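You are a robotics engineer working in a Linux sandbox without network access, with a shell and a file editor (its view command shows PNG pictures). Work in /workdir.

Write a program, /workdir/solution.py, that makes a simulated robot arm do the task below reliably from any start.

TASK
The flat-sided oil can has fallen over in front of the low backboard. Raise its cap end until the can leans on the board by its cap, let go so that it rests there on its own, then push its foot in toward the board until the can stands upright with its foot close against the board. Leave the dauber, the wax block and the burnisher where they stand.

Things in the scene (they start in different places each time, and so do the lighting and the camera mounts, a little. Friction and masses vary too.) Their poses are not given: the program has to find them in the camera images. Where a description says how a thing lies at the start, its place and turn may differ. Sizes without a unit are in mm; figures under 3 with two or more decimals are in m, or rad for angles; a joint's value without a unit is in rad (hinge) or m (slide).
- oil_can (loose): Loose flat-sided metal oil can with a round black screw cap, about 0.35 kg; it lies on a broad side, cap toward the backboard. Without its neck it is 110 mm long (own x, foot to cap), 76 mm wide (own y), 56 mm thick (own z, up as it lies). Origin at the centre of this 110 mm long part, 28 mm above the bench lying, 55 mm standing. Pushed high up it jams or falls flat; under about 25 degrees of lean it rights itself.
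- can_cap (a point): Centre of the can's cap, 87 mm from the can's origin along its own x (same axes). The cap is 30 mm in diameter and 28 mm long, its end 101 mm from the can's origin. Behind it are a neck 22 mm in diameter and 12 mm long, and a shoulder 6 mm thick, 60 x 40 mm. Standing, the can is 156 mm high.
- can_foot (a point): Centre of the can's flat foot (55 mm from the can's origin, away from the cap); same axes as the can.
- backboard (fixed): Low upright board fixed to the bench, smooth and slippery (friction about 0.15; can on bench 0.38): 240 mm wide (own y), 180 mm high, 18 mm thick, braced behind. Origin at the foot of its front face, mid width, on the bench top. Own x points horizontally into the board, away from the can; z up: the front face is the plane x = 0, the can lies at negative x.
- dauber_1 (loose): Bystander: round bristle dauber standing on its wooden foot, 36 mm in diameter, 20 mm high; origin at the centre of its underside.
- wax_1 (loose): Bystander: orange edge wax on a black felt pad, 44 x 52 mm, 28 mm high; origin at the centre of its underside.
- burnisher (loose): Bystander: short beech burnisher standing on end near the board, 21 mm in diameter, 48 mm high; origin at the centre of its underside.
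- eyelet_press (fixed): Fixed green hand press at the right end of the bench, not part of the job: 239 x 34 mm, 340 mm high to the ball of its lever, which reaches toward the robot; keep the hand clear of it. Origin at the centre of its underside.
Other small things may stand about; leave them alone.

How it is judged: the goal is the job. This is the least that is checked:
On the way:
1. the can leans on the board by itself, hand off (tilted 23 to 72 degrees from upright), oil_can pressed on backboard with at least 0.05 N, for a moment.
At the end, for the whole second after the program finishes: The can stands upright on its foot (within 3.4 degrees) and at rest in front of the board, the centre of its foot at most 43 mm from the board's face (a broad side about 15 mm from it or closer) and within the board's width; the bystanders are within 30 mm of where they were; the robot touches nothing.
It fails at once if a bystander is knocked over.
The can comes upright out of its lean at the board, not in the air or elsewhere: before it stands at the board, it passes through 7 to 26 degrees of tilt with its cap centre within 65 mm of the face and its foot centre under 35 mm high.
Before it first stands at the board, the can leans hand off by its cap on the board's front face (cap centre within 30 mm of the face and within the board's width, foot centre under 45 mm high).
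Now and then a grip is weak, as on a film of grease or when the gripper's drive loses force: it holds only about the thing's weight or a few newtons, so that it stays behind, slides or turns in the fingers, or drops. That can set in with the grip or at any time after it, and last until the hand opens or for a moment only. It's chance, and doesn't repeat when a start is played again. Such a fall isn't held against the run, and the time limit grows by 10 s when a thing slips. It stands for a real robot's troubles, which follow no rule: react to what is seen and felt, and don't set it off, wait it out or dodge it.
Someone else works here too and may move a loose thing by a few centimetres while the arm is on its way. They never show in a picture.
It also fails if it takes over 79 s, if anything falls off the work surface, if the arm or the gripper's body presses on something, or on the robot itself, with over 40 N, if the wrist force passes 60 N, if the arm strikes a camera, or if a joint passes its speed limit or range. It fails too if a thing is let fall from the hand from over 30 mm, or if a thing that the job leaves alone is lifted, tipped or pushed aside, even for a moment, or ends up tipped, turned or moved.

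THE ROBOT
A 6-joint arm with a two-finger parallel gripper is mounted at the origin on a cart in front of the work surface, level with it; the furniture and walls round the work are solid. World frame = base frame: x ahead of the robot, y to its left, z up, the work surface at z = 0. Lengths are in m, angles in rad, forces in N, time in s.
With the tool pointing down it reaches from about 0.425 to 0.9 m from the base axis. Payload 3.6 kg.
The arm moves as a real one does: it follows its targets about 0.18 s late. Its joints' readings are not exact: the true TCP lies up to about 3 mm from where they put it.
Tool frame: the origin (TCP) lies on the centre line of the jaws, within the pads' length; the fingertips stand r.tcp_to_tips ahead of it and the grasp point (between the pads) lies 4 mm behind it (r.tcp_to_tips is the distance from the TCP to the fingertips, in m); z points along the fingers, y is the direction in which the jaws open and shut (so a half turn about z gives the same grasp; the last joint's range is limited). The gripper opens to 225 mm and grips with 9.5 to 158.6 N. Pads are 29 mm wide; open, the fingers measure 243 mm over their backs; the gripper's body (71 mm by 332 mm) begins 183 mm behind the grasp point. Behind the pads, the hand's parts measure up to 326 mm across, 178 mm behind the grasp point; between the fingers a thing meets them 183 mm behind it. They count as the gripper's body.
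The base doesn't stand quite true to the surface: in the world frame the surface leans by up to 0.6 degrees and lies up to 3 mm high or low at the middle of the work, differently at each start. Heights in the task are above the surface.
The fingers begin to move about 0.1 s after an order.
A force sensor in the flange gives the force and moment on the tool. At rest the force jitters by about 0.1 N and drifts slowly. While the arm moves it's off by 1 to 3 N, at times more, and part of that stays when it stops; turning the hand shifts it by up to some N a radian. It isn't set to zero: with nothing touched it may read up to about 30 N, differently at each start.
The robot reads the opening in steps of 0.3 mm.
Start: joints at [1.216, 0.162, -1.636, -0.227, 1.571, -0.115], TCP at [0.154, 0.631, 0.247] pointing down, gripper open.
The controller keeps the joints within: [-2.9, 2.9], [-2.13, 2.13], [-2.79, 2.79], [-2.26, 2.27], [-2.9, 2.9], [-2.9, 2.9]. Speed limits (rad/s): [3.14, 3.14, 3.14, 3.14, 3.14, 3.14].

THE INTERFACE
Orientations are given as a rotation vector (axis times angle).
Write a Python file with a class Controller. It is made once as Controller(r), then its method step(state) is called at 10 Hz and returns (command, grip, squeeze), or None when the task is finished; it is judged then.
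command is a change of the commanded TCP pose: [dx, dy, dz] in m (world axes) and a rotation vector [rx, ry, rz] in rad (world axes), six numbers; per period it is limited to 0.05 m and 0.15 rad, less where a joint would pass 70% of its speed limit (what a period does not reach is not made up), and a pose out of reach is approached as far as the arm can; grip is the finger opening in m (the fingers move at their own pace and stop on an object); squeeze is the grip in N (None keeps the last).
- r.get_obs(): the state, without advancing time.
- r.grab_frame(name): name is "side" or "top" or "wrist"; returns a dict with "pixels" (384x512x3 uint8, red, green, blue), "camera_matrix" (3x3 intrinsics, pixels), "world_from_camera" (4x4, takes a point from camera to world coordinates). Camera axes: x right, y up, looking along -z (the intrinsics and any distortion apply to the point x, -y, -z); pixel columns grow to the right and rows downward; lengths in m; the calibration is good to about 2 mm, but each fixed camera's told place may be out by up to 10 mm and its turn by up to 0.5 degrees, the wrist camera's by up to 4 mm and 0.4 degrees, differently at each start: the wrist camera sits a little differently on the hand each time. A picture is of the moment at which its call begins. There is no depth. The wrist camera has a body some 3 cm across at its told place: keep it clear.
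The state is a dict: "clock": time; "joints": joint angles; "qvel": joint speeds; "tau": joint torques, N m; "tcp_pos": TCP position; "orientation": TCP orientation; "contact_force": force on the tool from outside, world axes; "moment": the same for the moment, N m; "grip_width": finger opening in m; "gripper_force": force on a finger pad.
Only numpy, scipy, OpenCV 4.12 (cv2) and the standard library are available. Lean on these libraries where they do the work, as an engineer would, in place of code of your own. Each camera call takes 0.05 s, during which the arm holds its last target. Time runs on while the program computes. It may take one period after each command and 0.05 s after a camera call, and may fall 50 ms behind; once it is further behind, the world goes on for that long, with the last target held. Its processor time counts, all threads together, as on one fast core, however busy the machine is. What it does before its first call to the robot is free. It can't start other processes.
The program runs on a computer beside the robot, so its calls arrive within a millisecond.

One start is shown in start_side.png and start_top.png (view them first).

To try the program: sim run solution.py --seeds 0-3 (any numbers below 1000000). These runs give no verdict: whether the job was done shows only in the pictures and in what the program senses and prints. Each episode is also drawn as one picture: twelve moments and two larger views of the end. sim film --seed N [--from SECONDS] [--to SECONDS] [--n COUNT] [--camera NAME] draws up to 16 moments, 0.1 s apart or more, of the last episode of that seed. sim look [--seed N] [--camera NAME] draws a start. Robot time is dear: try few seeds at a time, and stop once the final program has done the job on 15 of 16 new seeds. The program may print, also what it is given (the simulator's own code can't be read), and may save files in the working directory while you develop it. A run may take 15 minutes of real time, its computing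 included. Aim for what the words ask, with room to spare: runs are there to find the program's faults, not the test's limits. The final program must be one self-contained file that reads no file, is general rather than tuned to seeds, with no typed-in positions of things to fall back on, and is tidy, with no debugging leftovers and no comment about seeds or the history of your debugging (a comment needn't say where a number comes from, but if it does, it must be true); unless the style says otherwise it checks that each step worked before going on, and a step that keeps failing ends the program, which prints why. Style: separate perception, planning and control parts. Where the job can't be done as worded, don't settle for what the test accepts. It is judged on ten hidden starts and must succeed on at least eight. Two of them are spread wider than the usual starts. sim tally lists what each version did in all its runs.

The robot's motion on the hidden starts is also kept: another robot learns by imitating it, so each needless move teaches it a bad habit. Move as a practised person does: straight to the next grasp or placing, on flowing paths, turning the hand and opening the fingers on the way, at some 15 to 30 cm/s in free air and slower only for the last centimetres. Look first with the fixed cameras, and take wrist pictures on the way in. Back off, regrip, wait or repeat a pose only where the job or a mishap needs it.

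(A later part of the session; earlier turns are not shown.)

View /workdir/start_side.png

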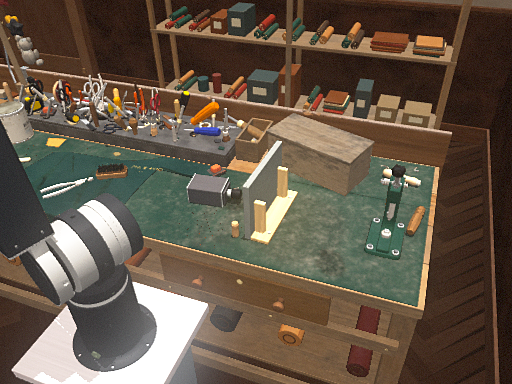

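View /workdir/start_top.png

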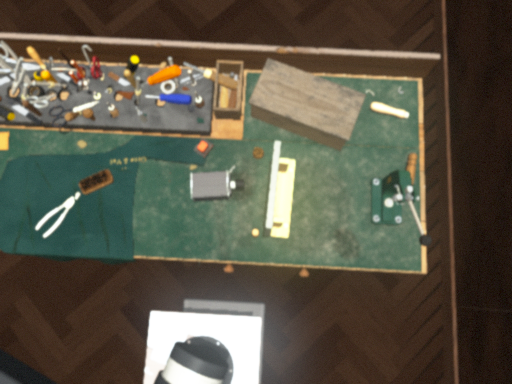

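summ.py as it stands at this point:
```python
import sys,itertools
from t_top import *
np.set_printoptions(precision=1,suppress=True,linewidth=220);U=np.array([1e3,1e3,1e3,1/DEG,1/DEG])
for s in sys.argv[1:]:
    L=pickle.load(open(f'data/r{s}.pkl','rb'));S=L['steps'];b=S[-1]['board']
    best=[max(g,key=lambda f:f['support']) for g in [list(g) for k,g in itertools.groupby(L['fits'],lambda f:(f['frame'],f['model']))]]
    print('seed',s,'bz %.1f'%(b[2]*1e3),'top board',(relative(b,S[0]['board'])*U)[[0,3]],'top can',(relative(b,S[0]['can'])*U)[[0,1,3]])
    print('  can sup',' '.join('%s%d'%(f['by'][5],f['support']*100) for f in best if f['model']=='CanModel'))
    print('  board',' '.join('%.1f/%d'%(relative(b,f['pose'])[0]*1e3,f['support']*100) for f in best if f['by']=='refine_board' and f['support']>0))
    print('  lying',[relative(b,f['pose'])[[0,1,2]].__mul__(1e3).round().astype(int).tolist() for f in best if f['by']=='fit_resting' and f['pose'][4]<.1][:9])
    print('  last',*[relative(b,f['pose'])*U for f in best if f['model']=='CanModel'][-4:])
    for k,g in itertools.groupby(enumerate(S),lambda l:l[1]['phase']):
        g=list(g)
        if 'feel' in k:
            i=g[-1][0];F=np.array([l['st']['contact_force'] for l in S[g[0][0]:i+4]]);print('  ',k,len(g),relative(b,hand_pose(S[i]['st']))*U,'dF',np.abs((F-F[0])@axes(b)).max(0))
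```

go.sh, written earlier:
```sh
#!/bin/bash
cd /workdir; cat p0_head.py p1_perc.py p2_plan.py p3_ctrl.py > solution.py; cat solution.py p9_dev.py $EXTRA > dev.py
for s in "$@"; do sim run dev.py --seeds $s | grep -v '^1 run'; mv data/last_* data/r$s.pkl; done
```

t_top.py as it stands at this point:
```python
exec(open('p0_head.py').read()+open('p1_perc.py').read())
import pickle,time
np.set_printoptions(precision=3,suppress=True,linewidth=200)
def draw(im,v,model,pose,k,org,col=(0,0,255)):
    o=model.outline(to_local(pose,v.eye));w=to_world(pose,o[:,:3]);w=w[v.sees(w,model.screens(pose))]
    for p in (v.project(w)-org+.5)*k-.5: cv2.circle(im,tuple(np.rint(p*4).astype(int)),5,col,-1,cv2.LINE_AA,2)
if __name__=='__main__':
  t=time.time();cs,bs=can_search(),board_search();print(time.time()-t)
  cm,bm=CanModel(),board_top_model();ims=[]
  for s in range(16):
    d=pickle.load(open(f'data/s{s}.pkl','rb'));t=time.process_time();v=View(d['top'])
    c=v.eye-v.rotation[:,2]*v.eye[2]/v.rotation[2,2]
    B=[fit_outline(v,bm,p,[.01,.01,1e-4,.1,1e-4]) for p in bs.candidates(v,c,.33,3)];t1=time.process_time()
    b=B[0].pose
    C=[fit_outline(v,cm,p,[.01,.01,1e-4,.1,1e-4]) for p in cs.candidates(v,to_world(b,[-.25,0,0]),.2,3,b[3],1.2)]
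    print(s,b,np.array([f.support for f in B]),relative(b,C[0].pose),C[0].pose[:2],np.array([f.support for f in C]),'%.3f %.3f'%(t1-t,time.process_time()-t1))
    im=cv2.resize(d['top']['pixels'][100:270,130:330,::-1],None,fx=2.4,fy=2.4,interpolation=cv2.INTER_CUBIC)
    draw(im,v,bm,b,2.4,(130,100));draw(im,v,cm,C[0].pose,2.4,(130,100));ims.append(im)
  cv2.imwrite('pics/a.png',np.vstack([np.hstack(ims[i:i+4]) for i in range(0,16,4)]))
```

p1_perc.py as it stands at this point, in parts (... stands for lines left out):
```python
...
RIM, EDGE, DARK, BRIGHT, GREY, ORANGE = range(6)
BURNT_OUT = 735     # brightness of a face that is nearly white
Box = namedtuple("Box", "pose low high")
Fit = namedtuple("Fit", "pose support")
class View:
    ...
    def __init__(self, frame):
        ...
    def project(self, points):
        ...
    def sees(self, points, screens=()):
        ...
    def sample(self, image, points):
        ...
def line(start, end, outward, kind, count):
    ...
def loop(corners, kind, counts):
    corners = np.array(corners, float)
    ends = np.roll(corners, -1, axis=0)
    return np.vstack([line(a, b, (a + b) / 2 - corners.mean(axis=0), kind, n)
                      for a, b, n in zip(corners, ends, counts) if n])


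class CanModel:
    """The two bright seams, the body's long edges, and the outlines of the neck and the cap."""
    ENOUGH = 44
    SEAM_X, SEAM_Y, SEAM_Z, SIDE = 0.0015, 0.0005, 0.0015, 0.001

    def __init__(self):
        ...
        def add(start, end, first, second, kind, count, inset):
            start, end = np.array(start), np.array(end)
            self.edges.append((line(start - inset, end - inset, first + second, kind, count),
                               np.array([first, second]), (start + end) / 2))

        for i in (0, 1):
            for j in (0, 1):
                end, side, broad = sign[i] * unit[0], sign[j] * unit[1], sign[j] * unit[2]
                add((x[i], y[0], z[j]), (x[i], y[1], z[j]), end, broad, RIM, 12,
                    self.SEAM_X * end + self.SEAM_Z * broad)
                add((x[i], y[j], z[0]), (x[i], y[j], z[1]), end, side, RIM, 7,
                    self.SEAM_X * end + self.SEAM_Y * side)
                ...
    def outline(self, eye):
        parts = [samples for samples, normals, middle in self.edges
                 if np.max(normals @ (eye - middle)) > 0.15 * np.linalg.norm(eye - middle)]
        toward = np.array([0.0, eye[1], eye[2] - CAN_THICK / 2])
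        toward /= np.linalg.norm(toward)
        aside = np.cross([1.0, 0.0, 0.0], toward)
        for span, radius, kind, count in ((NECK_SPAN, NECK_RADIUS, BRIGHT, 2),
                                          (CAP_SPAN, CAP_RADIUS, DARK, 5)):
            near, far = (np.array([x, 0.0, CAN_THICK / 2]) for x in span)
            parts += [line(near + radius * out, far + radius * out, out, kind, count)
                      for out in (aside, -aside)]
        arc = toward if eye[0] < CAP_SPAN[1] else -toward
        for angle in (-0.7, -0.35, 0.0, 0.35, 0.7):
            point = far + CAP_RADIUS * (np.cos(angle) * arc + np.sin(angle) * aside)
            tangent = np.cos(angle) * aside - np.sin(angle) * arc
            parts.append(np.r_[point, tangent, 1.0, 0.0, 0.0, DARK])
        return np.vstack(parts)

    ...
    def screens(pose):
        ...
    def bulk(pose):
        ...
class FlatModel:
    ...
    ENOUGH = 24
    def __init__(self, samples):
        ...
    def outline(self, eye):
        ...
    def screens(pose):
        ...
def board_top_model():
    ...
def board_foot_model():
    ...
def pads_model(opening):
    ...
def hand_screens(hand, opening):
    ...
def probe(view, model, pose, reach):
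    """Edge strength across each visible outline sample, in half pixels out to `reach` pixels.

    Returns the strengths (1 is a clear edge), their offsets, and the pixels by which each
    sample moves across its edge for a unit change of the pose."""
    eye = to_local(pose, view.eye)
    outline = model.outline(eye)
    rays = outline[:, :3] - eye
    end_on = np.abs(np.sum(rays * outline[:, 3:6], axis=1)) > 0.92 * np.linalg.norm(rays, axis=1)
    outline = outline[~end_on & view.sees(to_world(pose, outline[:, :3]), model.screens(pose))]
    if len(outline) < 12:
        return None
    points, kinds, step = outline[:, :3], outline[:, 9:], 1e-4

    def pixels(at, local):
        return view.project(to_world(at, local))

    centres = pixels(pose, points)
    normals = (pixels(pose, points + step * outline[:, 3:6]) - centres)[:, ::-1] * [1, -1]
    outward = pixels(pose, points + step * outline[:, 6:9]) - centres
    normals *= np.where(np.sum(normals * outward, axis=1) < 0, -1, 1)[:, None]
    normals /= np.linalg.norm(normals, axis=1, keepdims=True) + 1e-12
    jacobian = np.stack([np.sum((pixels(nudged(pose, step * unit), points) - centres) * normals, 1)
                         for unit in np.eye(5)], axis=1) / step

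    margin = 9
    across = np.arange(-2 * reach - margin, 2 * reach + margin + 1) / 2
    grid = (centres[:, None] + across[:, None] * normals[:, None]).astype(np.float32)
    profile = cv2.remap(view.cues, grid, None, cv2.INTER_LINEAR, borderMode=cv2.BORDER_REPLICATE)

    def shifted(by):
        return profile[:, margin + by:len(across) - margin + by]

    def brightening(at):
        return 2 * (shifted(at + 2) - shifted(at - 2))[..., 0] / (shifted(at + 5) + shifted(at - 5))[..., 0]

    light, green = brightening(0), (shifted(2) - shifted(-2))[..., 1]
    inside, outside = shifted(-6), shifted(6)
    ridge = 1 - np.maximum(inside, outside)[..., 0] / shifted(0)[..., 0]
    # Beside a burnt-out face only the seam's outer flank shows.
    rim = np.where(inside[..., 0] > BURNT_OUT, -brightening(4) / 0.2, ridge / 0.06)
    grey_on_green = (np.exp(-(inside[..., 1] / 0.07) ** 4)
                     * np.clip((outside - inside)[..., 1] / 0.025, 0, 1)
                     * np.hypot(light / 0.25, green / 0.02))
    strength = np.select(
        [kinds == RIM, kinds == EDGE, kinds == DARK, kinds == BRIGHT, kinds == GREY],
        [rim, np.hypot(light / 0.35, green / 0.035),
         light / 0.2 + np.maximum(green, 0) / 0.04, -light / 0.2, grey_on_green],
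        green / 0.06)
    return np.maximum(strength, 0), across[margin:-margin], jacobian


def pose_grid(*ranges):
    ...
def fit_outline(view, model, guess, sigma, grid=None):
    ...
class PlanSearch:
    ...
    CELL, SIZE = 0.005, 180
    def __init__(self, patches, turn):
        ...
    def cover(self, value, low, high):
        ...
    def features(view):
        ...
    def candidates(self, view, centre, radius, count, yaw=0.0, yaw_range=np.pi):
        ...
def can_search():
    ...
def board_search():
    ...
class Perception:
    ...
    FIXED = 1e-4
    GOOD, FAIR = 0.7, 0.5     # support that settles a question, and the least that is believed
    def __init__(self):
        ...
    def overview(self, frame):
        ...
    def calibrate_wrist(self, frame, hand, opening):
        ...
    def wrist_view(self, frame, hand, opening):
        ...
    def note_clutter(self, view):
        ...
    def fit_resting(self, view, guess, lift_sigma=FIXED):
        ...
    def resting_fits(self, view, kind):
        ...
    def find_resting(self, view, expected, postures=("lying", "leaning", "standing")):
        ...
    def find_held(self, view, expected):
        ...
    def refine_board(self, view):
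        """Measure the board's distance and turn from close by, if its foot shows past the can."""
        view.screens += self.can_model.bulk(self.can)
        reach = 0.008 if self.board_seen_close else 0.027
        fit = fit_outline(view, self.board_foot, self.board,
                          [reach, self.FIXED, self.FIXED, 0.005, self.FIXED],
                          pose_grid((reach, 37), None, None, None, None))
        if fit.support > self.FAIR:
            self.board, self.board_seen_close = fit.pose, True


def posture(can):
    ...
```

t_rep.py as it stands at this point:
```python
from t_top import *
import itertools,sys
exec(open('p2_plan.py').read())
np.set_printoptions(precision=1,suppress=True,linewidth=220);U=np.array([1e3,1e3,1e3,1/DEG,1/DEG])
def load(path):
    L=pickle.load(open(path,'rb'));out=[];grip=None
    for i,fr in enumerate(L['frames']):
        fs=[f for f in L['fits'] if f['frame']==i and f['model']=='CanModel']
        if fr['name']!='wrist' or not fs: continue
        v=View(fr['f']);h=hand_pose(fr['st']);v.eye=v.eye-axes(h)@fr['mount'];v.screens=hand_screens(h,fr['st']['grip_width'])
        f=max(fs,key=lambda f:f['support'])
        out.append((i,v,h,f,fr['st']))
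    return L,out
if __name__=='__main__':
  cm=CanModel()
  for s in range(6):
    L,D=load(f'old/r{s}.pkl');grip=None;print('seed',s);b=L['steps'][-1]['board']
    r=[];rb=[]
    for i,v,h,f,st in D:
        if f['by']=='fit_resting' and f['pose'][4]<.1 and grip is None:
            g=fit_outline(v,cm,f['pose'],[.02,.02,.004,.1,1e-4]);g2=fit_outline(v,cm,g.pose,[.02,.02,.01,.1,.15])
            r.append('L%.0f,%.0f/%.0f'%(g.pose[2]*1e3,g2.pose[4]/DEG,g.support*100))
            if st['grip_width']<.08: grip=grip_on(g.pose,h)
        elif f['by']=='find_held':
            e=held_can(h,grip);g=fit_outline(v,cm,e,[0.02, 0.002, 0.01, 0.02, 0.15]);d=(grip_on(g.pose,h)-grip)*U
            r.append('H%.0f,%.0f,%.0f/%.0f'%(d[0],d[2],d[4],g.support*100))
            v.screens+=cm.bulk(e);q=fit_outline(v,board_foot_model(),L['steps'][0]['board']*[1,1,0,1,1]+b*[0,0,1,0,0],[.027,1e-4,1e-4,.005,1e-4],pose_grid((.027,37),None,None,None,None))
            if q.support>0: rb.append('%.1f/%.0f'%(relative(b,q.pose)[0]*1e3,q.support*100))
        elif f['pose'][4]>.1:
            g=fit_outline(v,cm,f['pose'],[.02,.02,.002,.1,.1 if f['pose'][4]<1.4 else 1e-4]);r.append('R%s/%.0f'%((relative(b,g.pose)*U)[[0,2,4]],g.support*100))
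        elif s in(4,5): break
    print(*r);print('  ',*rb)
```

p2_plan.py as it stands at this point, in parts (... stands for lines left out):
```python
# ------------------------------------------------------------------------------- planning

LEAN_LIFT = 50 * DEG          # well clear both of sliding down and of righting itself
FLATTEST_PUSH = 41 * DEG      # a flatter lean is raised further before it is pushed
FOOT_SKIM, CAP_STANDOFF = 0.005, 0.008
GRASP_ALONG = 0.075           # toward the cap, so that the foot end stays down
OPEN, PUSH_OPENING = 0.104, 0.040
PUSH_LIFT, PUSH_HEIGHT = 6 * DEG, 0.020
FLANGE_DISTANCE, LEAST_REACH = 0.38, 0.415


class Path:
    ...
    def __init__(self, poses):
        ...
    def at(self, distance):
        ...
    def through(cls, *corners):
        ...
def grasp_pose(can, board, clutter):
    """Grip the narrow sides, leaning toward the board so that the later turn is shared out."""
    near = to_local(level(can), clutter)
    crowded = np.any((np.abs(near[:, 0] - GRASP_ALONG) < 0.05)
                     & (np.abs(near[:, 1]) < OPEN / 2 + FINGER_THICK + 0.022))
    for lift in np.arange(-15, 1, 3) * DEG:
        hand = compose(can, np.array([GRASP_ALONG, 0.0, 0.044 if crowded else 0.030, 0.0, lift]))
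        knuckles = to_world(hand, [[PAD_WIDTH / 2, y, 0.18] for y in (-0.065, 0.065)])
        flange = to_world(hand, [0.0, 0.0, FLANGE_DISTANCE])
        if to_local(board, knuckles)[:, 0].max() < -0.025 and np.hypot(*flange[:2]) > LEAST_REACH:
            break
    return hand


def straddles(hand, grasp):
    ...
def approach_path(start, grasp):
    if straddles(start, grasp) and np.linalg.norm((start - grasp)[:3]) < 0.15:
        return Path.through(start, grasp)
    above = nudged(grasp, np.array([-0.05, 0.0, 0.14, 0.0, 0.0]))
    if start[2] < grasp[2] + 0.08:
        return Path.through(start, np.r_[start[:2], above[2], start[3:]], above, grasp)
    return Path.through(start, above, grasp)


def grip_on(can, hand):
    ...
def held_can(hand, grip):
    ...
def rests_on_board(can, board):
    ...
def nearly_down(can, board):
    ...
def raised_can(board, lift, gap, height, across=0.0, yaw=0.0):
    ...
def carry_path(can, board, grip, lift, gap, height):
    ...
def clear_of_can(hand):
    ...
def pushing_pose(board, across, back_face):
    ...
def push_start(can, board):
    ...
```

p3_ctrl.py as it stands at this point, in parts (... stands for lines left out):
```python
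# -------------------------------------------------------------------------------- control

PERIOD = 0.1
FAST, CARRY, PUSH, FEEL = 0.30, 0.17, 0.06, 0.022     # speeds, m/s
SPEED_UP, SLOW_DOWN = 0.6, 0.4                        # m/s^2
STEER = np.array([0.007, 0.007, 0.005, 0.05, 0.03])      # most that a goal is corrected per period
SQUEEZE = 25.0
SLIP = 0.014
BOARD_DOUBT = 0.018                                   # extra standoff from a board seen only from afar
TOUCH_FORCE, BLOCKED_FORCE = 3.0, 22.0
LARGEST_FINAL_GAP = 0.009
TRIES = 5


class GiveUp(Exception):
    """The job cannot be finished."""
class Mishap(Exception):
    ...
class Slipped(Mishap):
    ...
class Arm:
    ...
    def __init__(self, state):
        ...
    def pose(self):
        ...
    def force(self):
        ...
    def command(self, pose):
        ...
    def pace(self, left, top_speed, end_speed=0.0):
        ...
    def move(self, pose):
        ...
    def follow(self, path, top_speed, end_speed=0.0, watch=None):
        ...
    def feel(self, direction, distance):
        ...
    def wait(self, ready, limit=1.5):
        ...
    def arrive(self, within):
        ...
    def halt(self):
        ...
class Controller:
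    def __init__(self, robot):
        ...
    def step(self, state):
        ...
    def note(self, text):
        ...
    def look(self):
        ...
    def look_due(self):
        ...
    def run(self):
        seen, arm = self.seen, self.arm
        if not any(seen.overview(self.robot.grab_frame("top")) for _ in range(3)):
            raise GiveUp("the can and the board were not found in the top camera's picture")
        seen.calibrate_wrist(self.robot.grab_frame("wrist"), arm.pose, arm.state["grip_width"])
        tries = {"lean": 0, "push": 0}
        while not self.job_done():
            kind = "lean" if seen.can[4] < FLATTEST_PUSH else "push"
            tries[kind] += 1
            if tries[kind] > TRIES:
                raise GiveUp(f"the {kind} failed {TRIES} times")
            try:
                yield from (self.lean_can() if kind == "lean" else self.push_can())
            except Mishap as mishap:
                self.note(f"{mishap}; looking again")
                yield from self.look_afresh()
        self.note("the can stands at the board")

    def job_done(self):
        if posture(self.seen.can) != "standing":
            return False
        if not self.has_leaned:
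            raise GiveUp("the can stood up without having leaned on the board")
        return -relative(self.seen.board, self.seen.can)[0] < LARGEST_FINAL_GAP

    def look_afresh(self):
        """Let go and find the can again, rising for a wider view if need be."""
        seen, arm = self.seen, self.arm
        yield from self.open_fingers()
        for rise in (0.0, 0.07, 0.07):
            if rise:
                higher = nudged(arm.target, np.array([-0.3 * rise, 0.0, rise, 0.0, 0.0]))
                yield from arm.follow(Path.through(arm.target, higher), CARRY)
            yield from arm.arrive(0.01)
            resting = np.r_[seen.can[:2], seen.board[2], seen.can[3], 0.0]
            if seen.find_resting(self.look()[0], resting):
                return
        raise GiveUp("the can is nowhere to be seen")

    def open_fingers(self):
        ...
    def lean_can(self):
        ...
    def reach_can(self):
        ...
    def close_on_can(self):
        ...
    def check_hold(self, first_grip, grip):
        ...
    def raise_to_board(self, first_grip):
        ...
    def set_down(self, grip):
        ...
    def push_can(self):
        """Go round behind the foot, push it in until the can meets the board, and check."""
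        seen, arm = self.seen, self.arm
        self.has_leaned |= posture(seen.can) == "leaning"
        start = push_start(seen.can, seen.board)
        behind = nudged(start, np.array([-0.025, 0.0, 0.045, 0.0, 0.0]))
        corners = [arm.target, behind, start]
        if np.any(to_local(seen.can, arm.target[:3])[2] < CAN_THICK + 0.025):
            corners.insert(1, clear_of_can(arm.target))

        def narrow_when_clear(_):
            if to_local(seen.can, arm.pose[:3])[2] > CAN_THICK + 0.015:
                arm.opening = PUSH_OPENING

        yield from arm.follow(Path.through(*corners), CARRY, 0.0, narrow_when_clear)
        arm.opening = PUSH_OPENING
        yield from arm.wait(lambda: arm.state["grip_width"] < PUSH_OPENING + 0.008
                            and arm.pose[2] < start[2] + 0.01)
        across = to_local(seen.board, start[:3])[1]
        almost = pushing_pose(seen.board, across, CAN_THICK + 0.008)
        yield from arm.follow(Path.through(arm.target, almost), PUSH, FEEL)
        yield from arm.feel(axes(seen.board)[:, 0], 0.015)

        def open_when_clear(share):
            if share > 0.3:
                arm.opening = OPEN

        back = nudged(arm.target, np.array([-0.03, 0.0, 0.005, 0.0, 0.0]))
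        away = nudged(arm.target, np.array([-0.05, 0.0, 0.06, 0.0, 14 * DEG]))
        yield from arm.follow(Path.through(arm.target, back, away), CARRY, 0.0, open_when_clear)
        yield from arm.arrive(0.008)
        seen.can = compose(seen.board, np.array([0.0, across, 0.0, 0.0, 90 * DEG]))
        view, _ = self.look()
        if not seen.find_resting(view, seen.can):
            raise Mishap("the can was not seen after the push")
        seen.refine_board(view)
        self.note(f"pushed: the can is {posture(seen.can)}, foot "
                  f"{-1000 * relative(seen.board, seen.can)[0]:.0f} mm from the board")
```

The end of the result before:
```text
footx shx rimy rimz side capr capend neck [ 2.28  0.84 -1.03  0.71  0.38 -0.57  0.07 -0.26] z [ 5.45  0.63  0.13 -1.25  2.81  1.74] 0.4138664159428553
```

```bash
cd /workdir; python3 - <<'E'
s=open('p1_perc.py').read()
s=s.replace("    SEAM_X, SEAM_Y, SEAM_Z, SIDE = 0.0015, 0.0005, 0.0015, 0.001\n","""    # How far inside the nominal shape the edges show.
    SEAM_END, SEAM_SIDE, BODY_SIDE, CAP_SIDE, CAP_END = 0.002, 0.0012, 0.0005, 0.0005, 0.0012
""").replace("self.SEAM_X","self.SEAM_END").replace("self.SEAM_Y","self.SEAM_SIDE").replace("self.SEAM_Z","self.SEAM_SIDE").replace("self.SIDE","self.BODY_SIDE")
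s=s.replace('''        for span, radius, kind, count in ((NECK_SPAN, NECK_RADIUS, BRIGHT, 2),
                                          (CAP_SPAN, CAP_RADIUS, DARK, 5)):''','''        cap = ((CAP_SPAN[0], CAP_SPAN[1] - self.CAP_END), CAP_RADIUS - self.CAP_SIDE, DARK, 5)
        for span, radius, kind, count in ((NECK_SPAN, NECK_RADIUS, BRIGHT, 2), cap):''').replace("point = far + CAP_RADIUS *","point = far + radius *")
open('p1_perc.py','w').write(s)
E
python3 t_rep.py; python3 t_cal.py
```

```text
seed 0
L2,-2/93 L2,-2/97 L3,-0/97 L4,-0/97 L5,0/97 L5,-0/93 H0,-0,0/95 H0,-1,1/96 H-0,-0,-0/96 H-0,0,0/95 H0,-1,1/93 H-0,1,0/93 H-0,1,1/89 H-0,1,1/87 H-0,1,-1/87 R[-83.    2.3  54.6]/79 R[-5.2  4.5 90. ]/83
   -0.2/100 1.3/62 1.6/71 2.1/67
seed 1
L2,0/41 L-1,-2/89 L1,1/89 L-0,-1/83 L-0,0/100 L-1,0/100 L-0,0/96 H0,-0,0/98 H0,-1,0/85 H-0,0,-0/73 H-0,0,0/80 H-0,1,-0/96 H-1,2,-0/95 H-1,2,0/85 H-1,2,-0/89 H-1,2,1/89 R[-80.9  -3.7  50.4]/76 R[ 3.5  0.7 90. ]/87
   7.3/69 0.6/50 0.7/52 0.8/51
seed 2
L-3,-0/70 L-3,-2/96 L-2,1/94 L-2,1/95 L-1,2/94 L0,2/93 H-1,-1,-1/96 H-0,-1,-1/95 H-0,-0,0/95 H-0,-2,2/91 H-0,-1,0/93 H-0,-1,1/87 H-0,-1,0/78 H-1,-0,1/80 H-0,0,-3/93 R[-79.7   2.8  56.1]/90 R[-4.9  4.3 90. ]/79
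   0.1/100 0.7/100 0.4/75 0.3/100 0.7/100
seed 3
L-2,-1/82 L-3,-1/90 L-2,0/94 L-3,0/95 L-2,0/94 L-2,0/95 H0,-1,0/95 H-1,2,-1/96 H-1,2,-1/95 H-1,1,-0/91 H-1,2,-1/69 H-1,2,-1/73 H-1,2,-1/87 H-1,3,-1/87 H-1,3,-3/89 R[-81.4   1.7  54.9]/68 R[-4.3  4.1 90. ]/70
   0.4/100 0.5/54 0.7/100 0.7/100
seed 4
L-0,0/52 L0,1/88 L0,0/97 L1,0/95 L2,1/97 L2,1/96 H-0,-1,-1/96 H-0,-0,-0/96 H0,-0,0/92 H0,-1,-0/82 H-0,1,-0/72 H-1,1,3/92
   1.6/44 2.9/91
seed 5
L1,3/41 L-1,-1/90 L-1,-2/97 L0,-1/97 L2,0/98 L1,-0/97 L0,-0/100 H0,-0,0/98 H-0,-1,0/96 H-0,-2,3/84
  
footx shx rimy rimz side capr capend neck [ 1.82  1.11 -0.42  0.57 -0.25 -0.08  1.22 -0.3 ] z [ 6.    1.07  0.81 -0.73  3.38  2.28] 0.3840611366394695
```

```bash
cd /workdir; cat > t_b.py <<'E'
from t_rep import *
L,D=load('old/r1.pkl');b=L['steps'][-1]['board']
for i,v,h,f,st in D:
    if i==16:
        v.screens+=CanModel().bulk(f['pose'])
        S,off,J=probe(v,board_foot_model(),b,8);print(off[::2]);print(S[::4,::2]);print(J[0])
        p=v.project(to_world(b,[0,.08,0])).astype(int);np.set_printoptions(precision=3);print(p);print(v.rgb[p[1]-6:p[1]+9,p[0]].astype(int).T, v.cues[p[1]-6:p[1]+9,p[0],1])
E
python3 t_b.py
```

```text
[-8. -7. -6. -5. -4. -3. -2. -1.  0.  1.  2.  3.  4.  5.  6.  7.  8.]
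[[0.  0.  0.4 1.3 2.  1.6 0.6 0.2 0.1 0.  0.1 0.2 0.2 0.1 0.  0.  0. ]
 [0.  0.  0.2 0.7 1.4 1.2 0.8 0.5 0.2 0.1 0.  0.  0.  0.  0.1 0.1 0.2]
 [0.  0.  0.2 0.9 1.7 1.7 1.1 0.5 0.1 0.  0.  0.1 0.1 0.2 0.3 0.3 0.1]
 [0.  0.  0.  0.5 1.5 2.  1.5 0.7 0.4 0.1 0.  0.  0.  0.  0.1 0.1 0. ]
 [0.  0.  0.  0.  0.  0.4 1.1 1.9 1.9 1.1 0.4 0.2 0.1 0.  0.  0.  0. ]
 [0.  0.  0.  0.  0.  0.2 0.8 1.7 2.1 1.5 0.6 0.1 0.  0.  0.  0.  0. ]
 [0.  0.  0.  0.  0.  0.2 0.7 1.5 2.  1.4 0.6 0.2 0.  0.  0.  0.  0. ]
 [0.  0.  0.  0.  0.  0.1 0.6 1.4 1.8 1.5 0.7 0.2 0.1 0.  0.  0.  0. ]]
[-423.8   -0.  -524.9  -45.2    0. ]
[305 201]
[[ 94  95  95  95  94  94 102 130 171 196 204 206 208 209 210]
 [ 98 100 100  99  99  99 104 126 159 180 186 188 190 191 191]
 [ 87  88  88  89  88  88  94 116 148 167 172 174 176 177 178]] [ 0.016  0.015  0.015  0.014  0.016  0.015  0.007 -0.01  -0.024 -0.029 -0.03  -0.03  -0.03  -0.03  -0.031]
```

```bash
cd /workdir; python3 - <<'E'
s=open('p1_perc.py').read()
s=s.replace('''    grey_on_green = (np.exp(-(inside[..., 1] / 0.07) ** 4)
                     * np.clip((outside - inside)[..., 1] / 0.025, 0, 1)
''','''    # The rim of a shadow on the bench is also less green inside, but is much darker there.
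    grey_on_green = (np.exp(-(inside[..., 1] / 0.07) ** 4)
                     * np.clip(0.3 + (outside - inside)[..., 1] / 0.03, 0, 1)
                     * np.clip((inside[..., 0] / outside[..., 0] - 0.65) / 0.2, 0, 1)
''')
s=s.replace('''        reach = 0.008 if self.board_seen_close else 0.027
        fit = fit_outline(view, self.board_foot, self.board,
                          [reach, self.FIXED, self.FIXED, 0.005, self.FIXED],
                          pose_grid((reach, 37), None, None, None, None))''','''        reach = 0.008 if self.board_seen_close else 0.027
        fit = fit_outline(view, self.board_foot, self.board,
                          [reach, self.FIXED, self.FIXED, 0.02, self.FIXED],
                          pose_grid((reach, 37), None, None, (0.06, 13), None))''')
open('p1_perc.py','w').write(s)
s=open('p2_plan.py').read()
s=s.replace("LEAN_LIFT = 50","LEAN_LIFT = 48").replace("GRASP_ALONG = 0.075","GRASP_ALONG = 0.080")
s=s.replace("    for lift in np.arange(-15, 1, 3) * DEG:\n","    for lift in np.arange(-15, 1, 3) * DEG - max(can[4] - LEAN_LIFT, 0.0):\n")
s=s.replace("np.array([-0.05, 0.0, 0.14, 0.0, 0.0])","np.array([-0.05, 0.0, 0.14, 0.0, 0.0 if grasp[4] > 0 else -0.6 * grasp[4]])")
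open('p2_plan.py','w').write(s)
s=open('p3_ctrl.py').read()
s=s.replace("SQUEEZE = 25.0","SQUEEZE = 30.0").replace("0.30, 0.17, 0.06, 0.022","0.30, 0.17, 0.055, 0.022").replace("TOUCH_FORCE, BLOCKED_FORCE = 3.0, 22.0","TOUCH_FORCE, BLOCKED_FORCE = 2.7, 22.0")
s=s.replace('''            kind = "lean" if seen.can[4] < FLATTEST_PUSH else "push"
''','''            self.has_leaned |= posture(seen.can) == "leaning"
            kind = "push" if self.has_leaned and seen.can[4] > FLATTEST_PUSH else "lean"
''').replace('''        self.has_leaned |= posture(seen.can) == "leaning"
        start =''','''        start =''')
a=s.index("        if posture(self.seen.can) != ");b=s.index("    def look_afresh")
s=s[:a]+'''        gap = -relative(self.seen.board, self.seen.can)[0]
        return self.has_leaned and posture(self.seen.can) == "standing" and gap < LARGEST_FINAL_GAP

'''+s[b:]
s=s.replace("CAN_THICK + 0.008)\n","CAN_THICK + 0.009)\n").replace("axes(seen.board)[:, 0], 0.015)","axes(seen.board)[:, 0], 0.016)")
open('p3_ctrl.py','w').write(s)
s=open('t_rep.py').read()
s=s.replace("[.027,1e-4,1e-4,.005,1e-4],pose_grid((.027,37),None,None,None,None)","[.027,1e-4,1e-4,.02,1e-4],pose_grid((.027,37),None,None,(.06,13),None)").replace("'%.1f/%.0f'%(relative(b,q.pose)[0]*1e3,","'%.1f,%.1f/%.0f'%(relative(b,q.pose)[0]*1e3,relative(b,q.pose)[3]/DEG,")
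open('t_rep.py','w').write(s)
E
python3 t_rep.py | grep -v ^L;  ./go.sh 1 4 5 6 7; python3 summ.py 1 4 5 6 7
```

```text
seed 0
   -0.4,0.1/100 0.7,0.1/79 0.7,0.2/89 0.8,0.3/94
seed 1
   5.4,1.8/85 4.6,2.2/83 4.4,2.3/100 4.3,2.4/100
seed 2
   -0.0,-0.0/100 0.6,0.1/100 0.9,0.3/75 0.9,0.4/100 0.8,0.3/100
seed 3
   0.4,-0.2/100 0.5,-0.0/54 0.7,-0.0/100 0.7,-0.0/100
seed 4
   0.5,-0.8/50 1.9,0.6/100
seed 5
  
seed 1: ran (16.5 s)
  peaks (forces smoothed over 0.04 s; joint_speed as a share of its limit): {'wrist_N': 31.95, 'joint_speed': 0.3}
  printed:
      4.7 s  the can is slipping in the fingers; looking again
     10.4 s  let go: the can is leaning, 38 degrees from upright, cap -1 mm from the board
     15.1 s  pushed: the can is standing, foot 2 mm from the board
     15.1 s  the can stands at the board
seed 1 drawn, picture: /workdir/pics/film_26_1.png
seed 4: ran (16.64 s, 0.09 s of it while the program computed)
  peaks (forces smoothed over 0.04 s; joint_speed as a share of its limit): {'wrist_N': 13.33, 'joint_speed': 0.24}
  printed:
      5.0 s  the can is slipping in the fingers; looking again
     10.5 s  let go: the can is leaning, 39 degrees from upright, cap 2 mm from the board
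     15.2 s  pushed: the can is standing, foot 3 mm from the board
     15.2 s  the can stands at the board
seed 4 drawn, picture: /workdir/pics/film_27_4.png
seed 5: ran (14.7 s)
  peaks (forces smoothed over 0.04 s; joint_speed as a share of its limit): {'wrist_N': 30.68, 'joint_speed': 0.28}
  printed:
      8.6 s  let go: the can is leaning, 40 degrees from upright, cap -5 mm from the board
     13.3 s  pushed: the can is standing, foot -1 mm from the board
     13.3 s  the can stands at the board
seed 5 drawn, picture: /workdir/pics/film_28_5.png
seed 6: ran (14.71 s, 0.06 s of it while the program computed)
  peaks (forces smoothed over 0.04 s; joint_speed as a share of its limit): {'wrist_N': 19.17, 'joint_speed': 0.26}
  printed:
      8.6 s  let go: the can is leaning, 39 degrees from upright, cap 1 mm from the board
     13.3 s  pushed: the can is standing, foot 2 mm from the board
     13.3 s  the can stands at the board
seed 6 drawn, picture: /workdir/pics/film_29_6.png
seed 7: ran (14.47 s, 0.07 s of it while the program computed)
  peaks (forces smoothed over 0.04 s; joint_speed as a share of its limit): {'wrist_N': 19.73, 'joint_speed': 0.26}
  printed:
      8.4 s  let go: the can is leaning, 39 degrees from upright, cap -2 mm from the board
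     13.1 s  pushed: the can is standing, foot -1 mm from the board
     13.1 s  the can stands at the board
seed 7 drawn, picture: /workdir/pics/film_30_7.png
seed 1 bz -0.1 top board [-13.2  -1.9] top can [-268.     7.3   -4.9]
  can sup i97 e79 e93 e84 e90 e98 e100 h98 h87 h83 e87 e84 e84 e98 h100 h81 h72 h78 h100 h92 h90 h90 e77 e86
  board 0.0/81 0.3/96 -0.3/87 -0.1/100 0.0/83
  lying [[-253, 8, 0], [-254, 8, -1], [-254, 7, -1], [-255, 7, 0], [-255, 7, 0], [-255, 7, 0], [-248, 5, 0], [-248, 4, 0], [-248, 4, 0]]
  last [-115.2    4.8    8.6   -0.6   44.8] [-86.5   0.3  -2.5   0.6  50.7] [-85.1   0.6  -2.4   0.7  51.9] [-1.7  2.5  1.  -0.2 90. ]
   lean_can/raise_to_board/feel 14 [-60.7   0.4  79.7   0.1  33. ] dF [17.   7.8 27.3]
   push_can/feel 7 [-71.2   0.4  20.5   0.2   5.9] dF [10.3  1.   5.9]
seed 4 bz 2.0 top board [-4.3 -1.9] top can [-244.    15.3  -13.9]
  can sup i78 e70 e90 e93 e93 e98 e98 h100 h96 h96 e95 e93 e95 e94 h96 h100 h100 h92 h74 h70 h65 h80 h80 e74 e56
  board -0.4/93 -0.0/88 0.1/58 0.3/83 0.6/89 0.0/87
  lying [[-246, 17, -2], [-244, 19, -2], [-245, 19, -1], [-245, 19, -1], [-245, 18, 0], [-246, 18, 0], [-245, 12, 0], [-245, 12, 0], [-245, 12, 0]]
  last [-105.    -1.7    5.3   -0.1   47.2] [-91.3  -1.2   2.3   0.5  49.7] [-90.1  -0.9  -1.    1.1  50.7] [-3.   1.9  0.4  0.5 90. ]
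   lean_can/raise_to_board/feel 10 [-63.9  -0.3  85.    0.4  32.2] dF [10.   1.6  4.5]
   push_can/feel 6 [-72.6  -1.1  20.6   0.3   6. ] dF [13.2  1.3  4.7]
seed 5 bz 0.7 top board [ 1.9 -1.4] top can [-259.8   14.5  -15.8]
  can sup i84 e70 e93 e96 e96 e98 e96 h96 h96 h96 h94 h94 h92 h92 h92 h92 e79 e71
  board 0.1/100 -0.4/62 -0.6/100 -0.4/100 0.0/87
  lying [[-261, 14, -1], [-260, 15, -2], [-260, 15, -1], [-261, 14, 0], [-261, 14, 0], [-261, 14, 0]]
  last [-109.7    0.5    5.4   -0.5   45.9] [-86.7   0.8  -2.7   0.3  49.6] [-86.1   1.1  -2.6   0.6  50. ] [ 0.9  2.3  0.2  0.4 90. ]
   lean_can/raise_to_board/feel 15 [-59.5   0.4  79.1   0.2  36.9] dF [14.5  8.3 27.2]
   push_can/feel 8 [-69.3   1.   20.5   0.2   5.9] dF [13.1  3.   6.8]
seed 6 bz 1.6 top board [ 0.6 -1.5] top can [-229.8   14.1   -7.3]
  can sup i84 e73 e87 e88 e93 e98 e100 h100 h100 h98 h76 h85 h92 h94 h96 e87 e88
  board -0.5/100 -0.3/87 -0.3/100 0.0/83
  lying [[-232, 12, -2], [-232, 11, -2], [-232, 11, -1], [-233, 11, 0], [-233, 11, 0], [-233, 11, 0]]
  last [-115.5    0.6    6.9   -0.6   44.3] [-90.2  -0.1  -1.    0.2  50.3] [-89.2   0.6  -1.1   0.6  51.1] [-2.   4.2  1.1  0.6 90. ]
   lean_can/raise_to_board/feel 12 [-62.9  -0.3  80.6   0.   32.7] dF [ 7.5  4.6 19.6]
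   push_can/feel 7 [-72.7   1.   20.4  -0.    5.8] dF [15.3  3.8  8.7]
seed 7 bz 3.0 top board [-0.3 -1.1] top can [-256.     8.4    9.7]
  can sup i98 e77 e93 e96 e96 e100 e100 h100 h100 h98 h100 h85 h81 h94 h94 h90 e80 e73
  board 0.4/88 0.4/100 -0.1/66 0.0/100 0.7/100 0.0/87
  lying [[-252, 4, -3], [-252, 4, -3], [-253, 3, -2], [-253, 2, 0], [-254, 2, 0], [-254, 2, 0]]
  last [-107.2   -1.8    5.    -0.7   46.1] [-88.7   1.5  -2.6  -0.   49.4] [-86.5   2.   -3.1   0.2  50.6] [ 0.6  1.3  0.6 -1.9 90. ]
   lean_can/raise_to_board/feel 14 [-61.5   1.2  79.3  -0.3  32.8] dF [ 7.1  5.5 20.1]
   push_can/feel 7 [-70.5   1.7  20.5  -0.2   5.9] dF [12.9  2.3  4.1]
```

```bash
cd /workdir; python3 show.py 1 sf 3.2 6.4|grep -v refine; python3 show.py 1 s 8.3 10;  python3 show.py 4 sfp 3.8 5.2|grep -v refine; python3 show.py 5 s 6 8; python3 show.py 4 fp 9 16
```

View /workdir/pics/a.png

```text
3.20 [-175.     1.    29.8   -4.3  -15. ] [-177.4    2.4   41.4   -4.3  -14.3] F [-0.2  3.3 -1.9] w103.9 g0 cpu16 lean_can/reach_can
3.35 [-175.     1.    29.8   -4.3  -15. ] [-175.9    1.6   34.4   -4.3  -14.8] F [-0.3  1.6 -1.1] w103.9 g0 cpu1 lean_can/close_on_can/wait
3.45 [-175.     1.    29.8   -4.3  -15. ] [-175.4    1.5   32.2   -4.3  -14.9] F [-0.9  2.5 -0.4] w103.9 g0 cpu0 lean_can/close_on_can/wait
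3.55 [-175.     1.    29.8   -4.3  -15. ] [-175.2    1.3   31.    -4.3  -15. ] F [-0.7  3.  -1.3] w95.6 g0 cpu0 lean_can/close_on_can/wait
3.65 [-175.     1.    29.8   -4.3  -15. ] [-175.2    1.3   30.6   -4.3  -15. ] F [-0.6  2.8 -1.2] w82.8 g0 cpu0 lean_can/close_on_can/wait
3.75 [-173.9    1.    34.5   -4.2  -14. ] [-175.2    1.3   30.5   -4.3  -15. ] F [-1.   2.9  0.4] w75.9 g30 cpu14 lean_can/raise_to_board
3.90 [-172.     1.5   43.1   -4.   -11.8] [-175.1    1.3   30.5   -4.3  -15. ] F [-1.1  1.9 -0.8] w75.9 g30 cpu0 lean_can/raise_to_board
4.00 [-168.     2.2   50.3   -3.6   -7.8] [-174.6    1.1   31.2   -4.1  -14.7] F [-0.8  2.5 -6.6] w75.9 g30 cpu11 lean_can/raise_to_board
4.15 [-163.     2.8   55.7   -3.3   -3.6] [-172.6   -0.2   38.    -4.   -12.5] F [ 0.2  2.1 -4.8] w75.9 g30 cpu0 lean_can/raise_to_board
4.25 [-170.8   -1.3   42.9   -3.7  -10. ] [-170.8   -1.3   42.9   -3.7  -10. ] F [-0.5  0.5 -7.3] w75.9 g30 cpu7 lean_can/set_down/halt
4.40 [-170.8   -1.3   42.9   -3.7  -10. ] [-166.     1.3   50.7   -3.4   -6.1] F [-5.4  4.   0.3] w75.9 g30 cpu0 lean_can/set_down/halt
4.50 [-170.8   -1.3   42.9   -3.7  -10. ] [-167.5    1.1   49.7   -3.7   -7.3] F [-1.3  2.5 -3.4] w75.9 g30 cpu0 lean_can/set_down/arrive/wait
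4.60 [-170.8   -1.3   42.9   -3.7  -10. ] [-169.1    1.7   48.2   -3.7   -8.8] F [ 0.1  2.7 -4.1] w75.9 g30 cpu0 lean_can/set_down/arrive/wait
4.70 [-170.8   -1.3   42.9   -3.7  -10. ] [-169.9    1.    46.5   -3.7   -9.5] F [ 0.   2.4 -5.1] w75.9 g30 cpu11 look_afresh/open_fingers/wait
4.85 [-170.8   -1.3   42.9   -3.7  -10. ] [-170.6   -0.2   44.8   -3.7   -9.9] F [-0.8  3.  -4.3] w75.9 g30 cpu0 look_afresh/open_fingers/wait
4.95 [-170.8   -1.3   42.9   -3.7  -10. ] [-170.8   -0.2   44.4   -3.7  -10. ] F [-0.9  2.5  0.2] w84.2 g0 cpu0 look_afresh/open_fingers/wait
5.05 [-170.8   -1.3   42.9   -3.7  -10. ] [-170.7   -0.3   44.2   -3.7  -10. ] F [-0.8  3.   1.1] w97.2 g0 cpu10 lean_can/reach_can
5.20 [-170.8   -1.3   42.9   -3.7  -10. ] [-170.9   -0.8   43.7   -3.7  -10. ] F [-1.   2.8  0. ] w103.6 g0 cpu0 lean_can/reach_can
5.30 [-169.8   -1.2   38.3   -3.8  -11.8] [-170.9   -0.9   43.7   -3.7  -10. ] F [-0.9  2.8  0.1] w103.9 g0 cpu13 lean_can/reach_can
5.45 [-168.7   -1.1   33.2   -3.9  -13.9] [-171.    -1.    43.2   -3.7  -10.2] F [-2.   3.3  1.3] w103.9 g0 cpu0 lean_can/reach_can
5.55 [-168.4   -1.1   31.7   -3.9  -14.3] [-171.3   -2.5   39.6   -3.7  -11.2] F [-1.1  3.8  1.4] w103.9 g0 cpu12 lean_can/reach_can
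5.70 [-168.    -1.1   30.    -4.   -15. ] [-171.4   -5.3   32.4   -3.9  -13.3] F [-0.4  1.6 -2.1] w103.9 g0 cpu0 lean_can/reach_can
5.80 [-168.    -1.1   30.    -4.   -15. ] [-170.1   -3.7   31.5   -3.9  -14.1] F [-0.6  2.7 -0.5] w103.9 g0 cpu0 lean_can/close_on_can/wait
5.90 [-168.    -1.1   30.    -4.   -15. ] [-169.2   -2.5   30.7   -4.   -14.6] F [-0.8  2.2 -1. ] w103.9 g0 cpu1 lean_can/close_on_can/wait
6.00 [-168.    -1.1   30.    -4.   -15. ] [-168.7   -1.8   30.3   -4.   -14.9] F [-0.3  1.5 -0.8] w95.6 g0 cpu0 lean_can/close_on_can/wait
6.10 [-168.    -1.1   30.    -4.   -15. ] [-168.5   -1.4   30.4   -4.   -15. ] F [-0.8  2.2 -0.7] w82.8 g0 cpu0 lean_can/close_on_can/wait
6.20 [-167.1   -1.    34.7   -3.9  -14. ] [-168.4   -1.2   30.4   -4.   -15.1] F [-1.1  1.2  2.4] w75.9 g30 cpu11 lean_can/raise_to_board
6.35 [-165.4   -0.4   43.1   -3.7  -11.7] [-168.4   -1.2   30.4   -4.   -15.1] F [-1.4  0.5  1.3] w75.9 g30 cpu0 lean_can/raise_to_board
6 3.20 fit_resting [-254.6    7.2   -0.1   -4.3   -0. ] [-254.7    7.    -0.2   -4.3   -0. ] 0.98
7 3.75 fit_resting [-254.7    7.    -0.2   -4.3   -0. ] [-254.9    6.7   -0.2   -4.4   -0. ] 1.00
8 4.00 find_held [-254.1    6.8    0.    -4.1    0.3] [-254.3    6.    -0.2   -4.2    0.3] 0.98
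9 4.25 find_held [-247.6    3.7    5.2   -3.7    5. ] [-248.1    3.1    2.4   -3.8    0.3] 0.87
10 4.70 find_held [-246.3    6.     8.1   -3.7    5.6] [-246.5    5.2    3.9   -3.7    1.3] 0.84
11 5.05 fit_resting [-246.5    5.2   -0.2   -3.7   -0. ] [-247.9    4.5    0.3   -4.     0. ] 0.87
12 5.30 fit_resting [-247.9    4.5    0.3   -4.     0. ] [-247.9    4.5    0.3   -4.    -0. ] 0.84
13 5.55 fit_resting [-247.9    4.5    0.3   -4.    -0. ] [-247.8    4.4   -0.    -4.    -0. ] 0.84
14 6.20 fit_resting [-247.8    4.4   -0.    -4.    -0. ] [-248.1    3.9    0.3   -4.2    0. ] 0.98
8.30 [-67.   -0.1  85.1   0.1  33. ] [-73.    1.1  86.3  -0.   32.7] F [-5.   2.4 -2.4] w75.9 g30 cpu0 lean_can/raise_to_board/feel
8.40 [-64.8  -0.1  85.1   0.1  33. ] [-72.4   1.2  86.   -0.   32.9] F [-6.   3.1 -2.3] w75.9 g30 cpu1 lean_can/raise_to_board/feel
8.50 [-62.6  -0.1  85.1   0.1  33. ] [-70.9   1.1  85.7   0.1  32.9] F [-5.3  3.1 -2.8] w75.9 g30 cpu0 lean_can/raise_to_board/feel
8.60 [-60.4  -0.1  85.1   0.1  33. ] [-68.    0.8  85.8   0.1  32.9] F [-5.8  2.7 -3.1] w75.9 g30 cpu0 lean_can/raise_to_board/feel
8.70 [-58.2  -0.1  85.1   0.1  33. ] [-65.2   0.6  85.8   0.1  33. ] F [-5.   2.7 -3.1] w75.9 g30 cpu1 lean_can/raise_to_board/feel
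8.80 [-62.8  -0.1  85.1   0.1  33. ] [-62.8   0.3  85.6   0.1  33. ] F [-12.7   3.   -4.2] w75.9 g30 cpu0 lean_can/raise_to_board/feel
8.90 [-62.8  -0.1  82.9   0.1  33. ] [-61.    0.1  85.5   0.1  33. ] F [-11.6   2.8  -3.8] w75.9 g30 cpu0 lean_can/raise_to_board/feel
9.00 [-62.8  -0.1  80.7   0.1  33. ] [-60.9   0.1  85.5   0.1  33. ] F [-11.3   2.7  -2.2] w75.9 g30 cpu0 lean_can/raise_to_board/feel
9.10 [-62.8  -0.1  78.5   0.1  33. ] [-60.9  -0.2  84.6   0.1  33. ] F [-10.1   3.   -1.8] w75.9 g30 cpu0 lean_can/raise_to_board/feel
9.20 [-62.8  -0.1  76.3   0.1  33. ] [-61.   -0.4  82.8   0.1  33. ] F [-10.    3.3  -1.2] w75.9 g30 cpu0 lean_can/raise_to_board/feel
9.30 [-62.8  -0.1  74.1   0.1  33. ] [-61.   -0.5  80.6   0.1  33. ] F [-10.3   3.4  -1.5] w75.9 g30 cpu0 lean_can/raise_to_board/feel
9.40 [-62.8  -0.1  79.7   0.1  33. ] [-60.7   0.4  79.7   0.1  33. ] F [-21.   -5.2  22.5] w75.9 g30 cpu0 lean_can/raise_to_board/feel
9.50 [-62.8  -0.1  79.7   0.1  33. ] [-60.4   1.2  79.1   0.1  33.1] F [-22.   -3.5  24.8] w75.9 g30 cpu10 lean_can/open_fingers/wait
9.65 [-62.8  -0.1  79.7   0.1  33. ] [-60.4   1.2  79.2   0.1  33.1] F [-17.9   6.7  17.4] w75.9 g30 cpu0 lean_can/open_fingers/wait
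9.75 [-62.8  -0.1  79.7   0.1  33. ] [-60.5  -0.7  77.9   0.1  33. ] F [-5.1  2.8  1.9] w84.2 g0 cpu0 lean_can/open_fingers/wait
9.85 [-66.   -0.1  84.7   0.1  33. ] [-60.6  -1.6  77.9   0.1  33. ] F [-5.   2.4  1.9] w97.2 g0 cpu0 lean_can/follow
9.95 [-72.6  -0.1  94.8   0.1  33. ] [-61.4  -2.   78.6   0.1  33. ] F [-4.   3.2  0.8] w103.0 g0 cpu0 lean_can/follow
3.85 [-166.9    1.7   29.7  -11.8  -15. ] [-167.3    2.3   31.9  -11.9  -15. ] F [-0.  -0.3 -0.2] w103.9 g0 cpu0 lean_can/close_on_can/wait
3.95 [-166.9    1.7   29.7  -11.8  -15. ] [-167.2    2.1   31.   -11.8  -15. ] F [-0.2 -0.  -0.9] w95.6 g0 cpu0 lean_can/close_on_can/wait
4.05 [-166.9    1.7   29.7  -11.8  -15. ] [-167.2    1.9   30.6  -11.8  -15. ] F [-0.1  0.3 -0.9] w82.8 g0 cpu0 lean_can/close_on_can/wait
4.15 [-165.9    2.    34.3  -11.4  -14. ] [-167.1    2.    30.5  -11.8  -15. ] F [ 1.1 -2.1  4.2] w75.9 g30 cpu10 lean_can/raise_to_board
4.30 [-164.     2.4   42.8  -10.6  -11.9] [-167.2    2.    30.5  -11.8  -15. ] F [-0.2 -0.2  0.5] w75.9 g20 cpu0 lean_can/raise_to_board
4.40 [-160.2    3.1   49.9   -9.1   -8. ] [-166.8   -0.6   29.7  -11.7  -14.7] F [ 0.6 -0.1 -2.7] w75.9 g14 cpu10 lean_can/raise_to_board
4.55 [-155.3    3.6   55.2   -7.7   -3.9] [-164.4   -1.9   35.3  -10.5  -12.6] F [-0.1 -0.7 -3.4] w75.9 g14 cpu0 lean_can/raise_to_board
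4.65 [-161.7   -1.7   40.1   -9.6  -10.1] [-161.7   -1.7   40.1   -9.6  -10.1] F [ 0.3  0.7 -2.1] w75.9 g14 cpu11 lean_can/set_down/halt
4.80 [-161.7   -1.7   40.1   -9.6  -10.1] [-157.4   -1.    46.1   -8.3   -6.3] F [-3.2  3.6  2. ] w75.9 g30 cpu0 lean_can/set_down/halt
4.90 [-161.7   -1.7   40.1   -9.6  -10.1] [-158.9    0.4   46.1   -9.    -7.6] F [-0.1  1.5 -2.9] w75.9 g30 cpu0 lean_can/set_down/arrive/wait
5.00 [-161.7   -1.7   40.1   -9.6  -10.1] [-160.9   -0.1   44.    -9.4   -9.1] F [ 0.4 -0.5 -4.8] w75.9 g30 cpu10 look_afresh/open_fingers/wait
5.15 [-161.7   -1.7   40.1   -9.6  -10.1] [-161.9   -1.    42.    -9.5   -9.9] F [-0.4 -0.3 -4.5] w75.9 g30 cpu0 look_afresh/open_fingers/wait
7 4.15 fit_resting [-245.2   18.1   -0.3  -11.8    0. ] [-245.9   17.7   -0.1  -12.     0. ] 0.98
8 4.40 find_held [-245.2   15.5   -1.5  -11.7    0.4] [-245.4   14.5   -1.9  -11.6    1.3] 1.00
9 4.65 find_held [-237.9   11.2    2.5   -9.6    5.4] [-244.    11.2   -1.1   -9.5    0.8] 0.96
10 5.00 find_held [-236.5   12.4    5.2   -9.4    6. ] [-243.    12.4    1.4   -9.3    1.5] 0.96
6.10 [-71.5  -0.2  85.2   0.2  36.9] [-74.8   0.3  85.2  -0.   36.2] F [-3.3 -0.6 -6.6] w75.9 g30 cpu0 lean_can/raise_to_board/feel
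6.20 [-69.3  -0.2  85.2   0.2  36.9] [-74.2   0.2  85.5   0.1  36.6] F [-3.5 -0.6 -6.3] w75.9 g30 cpu1 lean_can/raise_to_board/feel
6.30 [-67.1  -0.2  85.2   0.2  36.9] [-73.1  -0.8  85.1   0.1  36.8] F [-3.1 -0.7 -6.5] w75.9 g30 cpu1 lean_can/raise_to_board/feel
6.40 [-64.9  -0.2  85.2   0.2  36.9] [-72.2  -2.   84.3   0.1  36.9] F [-3.8 -1.2 -7.5] w75.9 g30 cpu0 lean_can/raise_to_board/feel
6.50 [-62.7  -0.2  85.2   0.2  36.9] [-70.4  -1.2  84.9   0.1  36.9] F [-3.2  0.5 -6.4] w75.9 g30 cpu0 lean_can/raise_to_board/feel
6.60 [-60.5  -0.2  85.2   0.2  36.9] [-67.8  -0.6  85.3   0.2  36.9] F [-3.4 -0.5 -6.6] w75.9 g30 cpu0 lean_can/raise_to_board/feel
6.70 [-58.3  -0.2  85.2   0.2  36.9] [-65.2  -0.4  85.4   0.2  36.9] F [-3.5 -0.5 -5.6] w75.9 g30 cpu0 lean_can/raise_to_board/feel
6.80 [-57.7  -0.2  85.2   0.2  36.9] [-62.7  -0.3  85.5   0.1  36.9] F [-2.8 -0.8 -6.5] w75.9 g30 cpu0 lean_can/raise_to_board/feel
6.90 [-60.7  -0.2  85.2   0.2  36.9] [-60.7  -0.2  85.5   0.2  36.8] F [-11.1  -0.7  -8. ] w75.9 g30 cpu0 lean_can/raise_to_board/feel
7.00 [-60.7  -0.2  83.    0.2  36.9] [-59.8  -0.1  85.5   0.2  36.8] F [-10.6  -0.4  -7.4] w75.9 g30 cpu0 lean_can/raise_to_board/feel
7.10 [-60.7  -0.2  80.8   0.2  36.9] [-59.8  -0.1  85.4   0.2  36.8] F [-10.3   0.4  -5.2] w75.9 g30 cpu0 lean_can/raise_to_board/feel
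7.20 [-60.7  -0.2  78.6   0.2  36.9] [-59.7  -0.4  84.3   0.2  36.8] F [-8.4 -1.9 -5.6] w75.9 g30 cpu0 lean_can/raise_to_board/feel
7.30 [-60.7  -0.2  76.4   0.2  36.9] [-59.7  -0.1  82.7   0.2  36.8] F [-7.7 -0.6 -5.1] w75.9 g30 cpu0 lean_can/raise_to_board/feel
7.40 [-60.7  -0.2  74.2   0.2  36.9] [-59.8  -0.1  80.6   0.2  36.8] F [-7.2 -0.2 -4.9] w75.9 g30 cpu0 lean_can/raise_to_board/feel
7.50 [-60.7  -0.2  79.1   0.2  36.9] [-59.5   0.4  79.1   0.2  36.9] F [-16.2  -8.9  19.2] w75.9 g30 cpu1 lean_can/raise_to_board/feel
7.60 [-60.7  -0.2  79.1   0.2  36.9] [-59.4   1.7  78.6   0.2  36.9] F [-17.1  -8.1  20.6] w75.9 g30 cpu10 lean_can/open_fingers/wait
7.75 [-60.7  -0.2  79.1   0.2  36.9] [-59.5   1.8  78.7   0.2  36.9] F [-17.8  -4.1  20.2] w75.9 g30 cpu0 lean_can/open_fingers/wait
7.85 [-60.7  -0.2  79.1   0.2  36.9] [-59.1   0.2  77.7   0.2  37. ] F [-3.  -0.5 -2.6] w84.2 g0 cpu0 lean_can/open_fingers/wait
7.95 [-64.3  -0.2  83.9   0.2  36.9] [-58.9  -0.9  77.4   0.2  37. ] F [-2.9 -0.6 -2.3] w97.2 g0 cpu0 lean_can/follow
23 9.55 find_held [-93.2  -0.2   3.4   0.4  47.9] [-91.3  -1.2   2.3   0.5  49.7] 0.80
24 10.50 fit_resting [-91.3  -1.2   2.3   0.5  49.7] [-90.1  -0.9  -1.    1.1  50.7] 0.75
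24 10.50 refine_board [0.3 0.  0.  0.5 0. ] [0.6 0.  0.  0.3 0. ] 0.89
25 15.15 fit_resting [-17.4  -1.    0.    0.3  90. ] [-3.   1.9  0.4  0.5 90. ] 0.56
25 15.15 refine_board [0.6 0.  0.  0.3 0. ] [0. 0. 0. 0. 0.] 0.88
```

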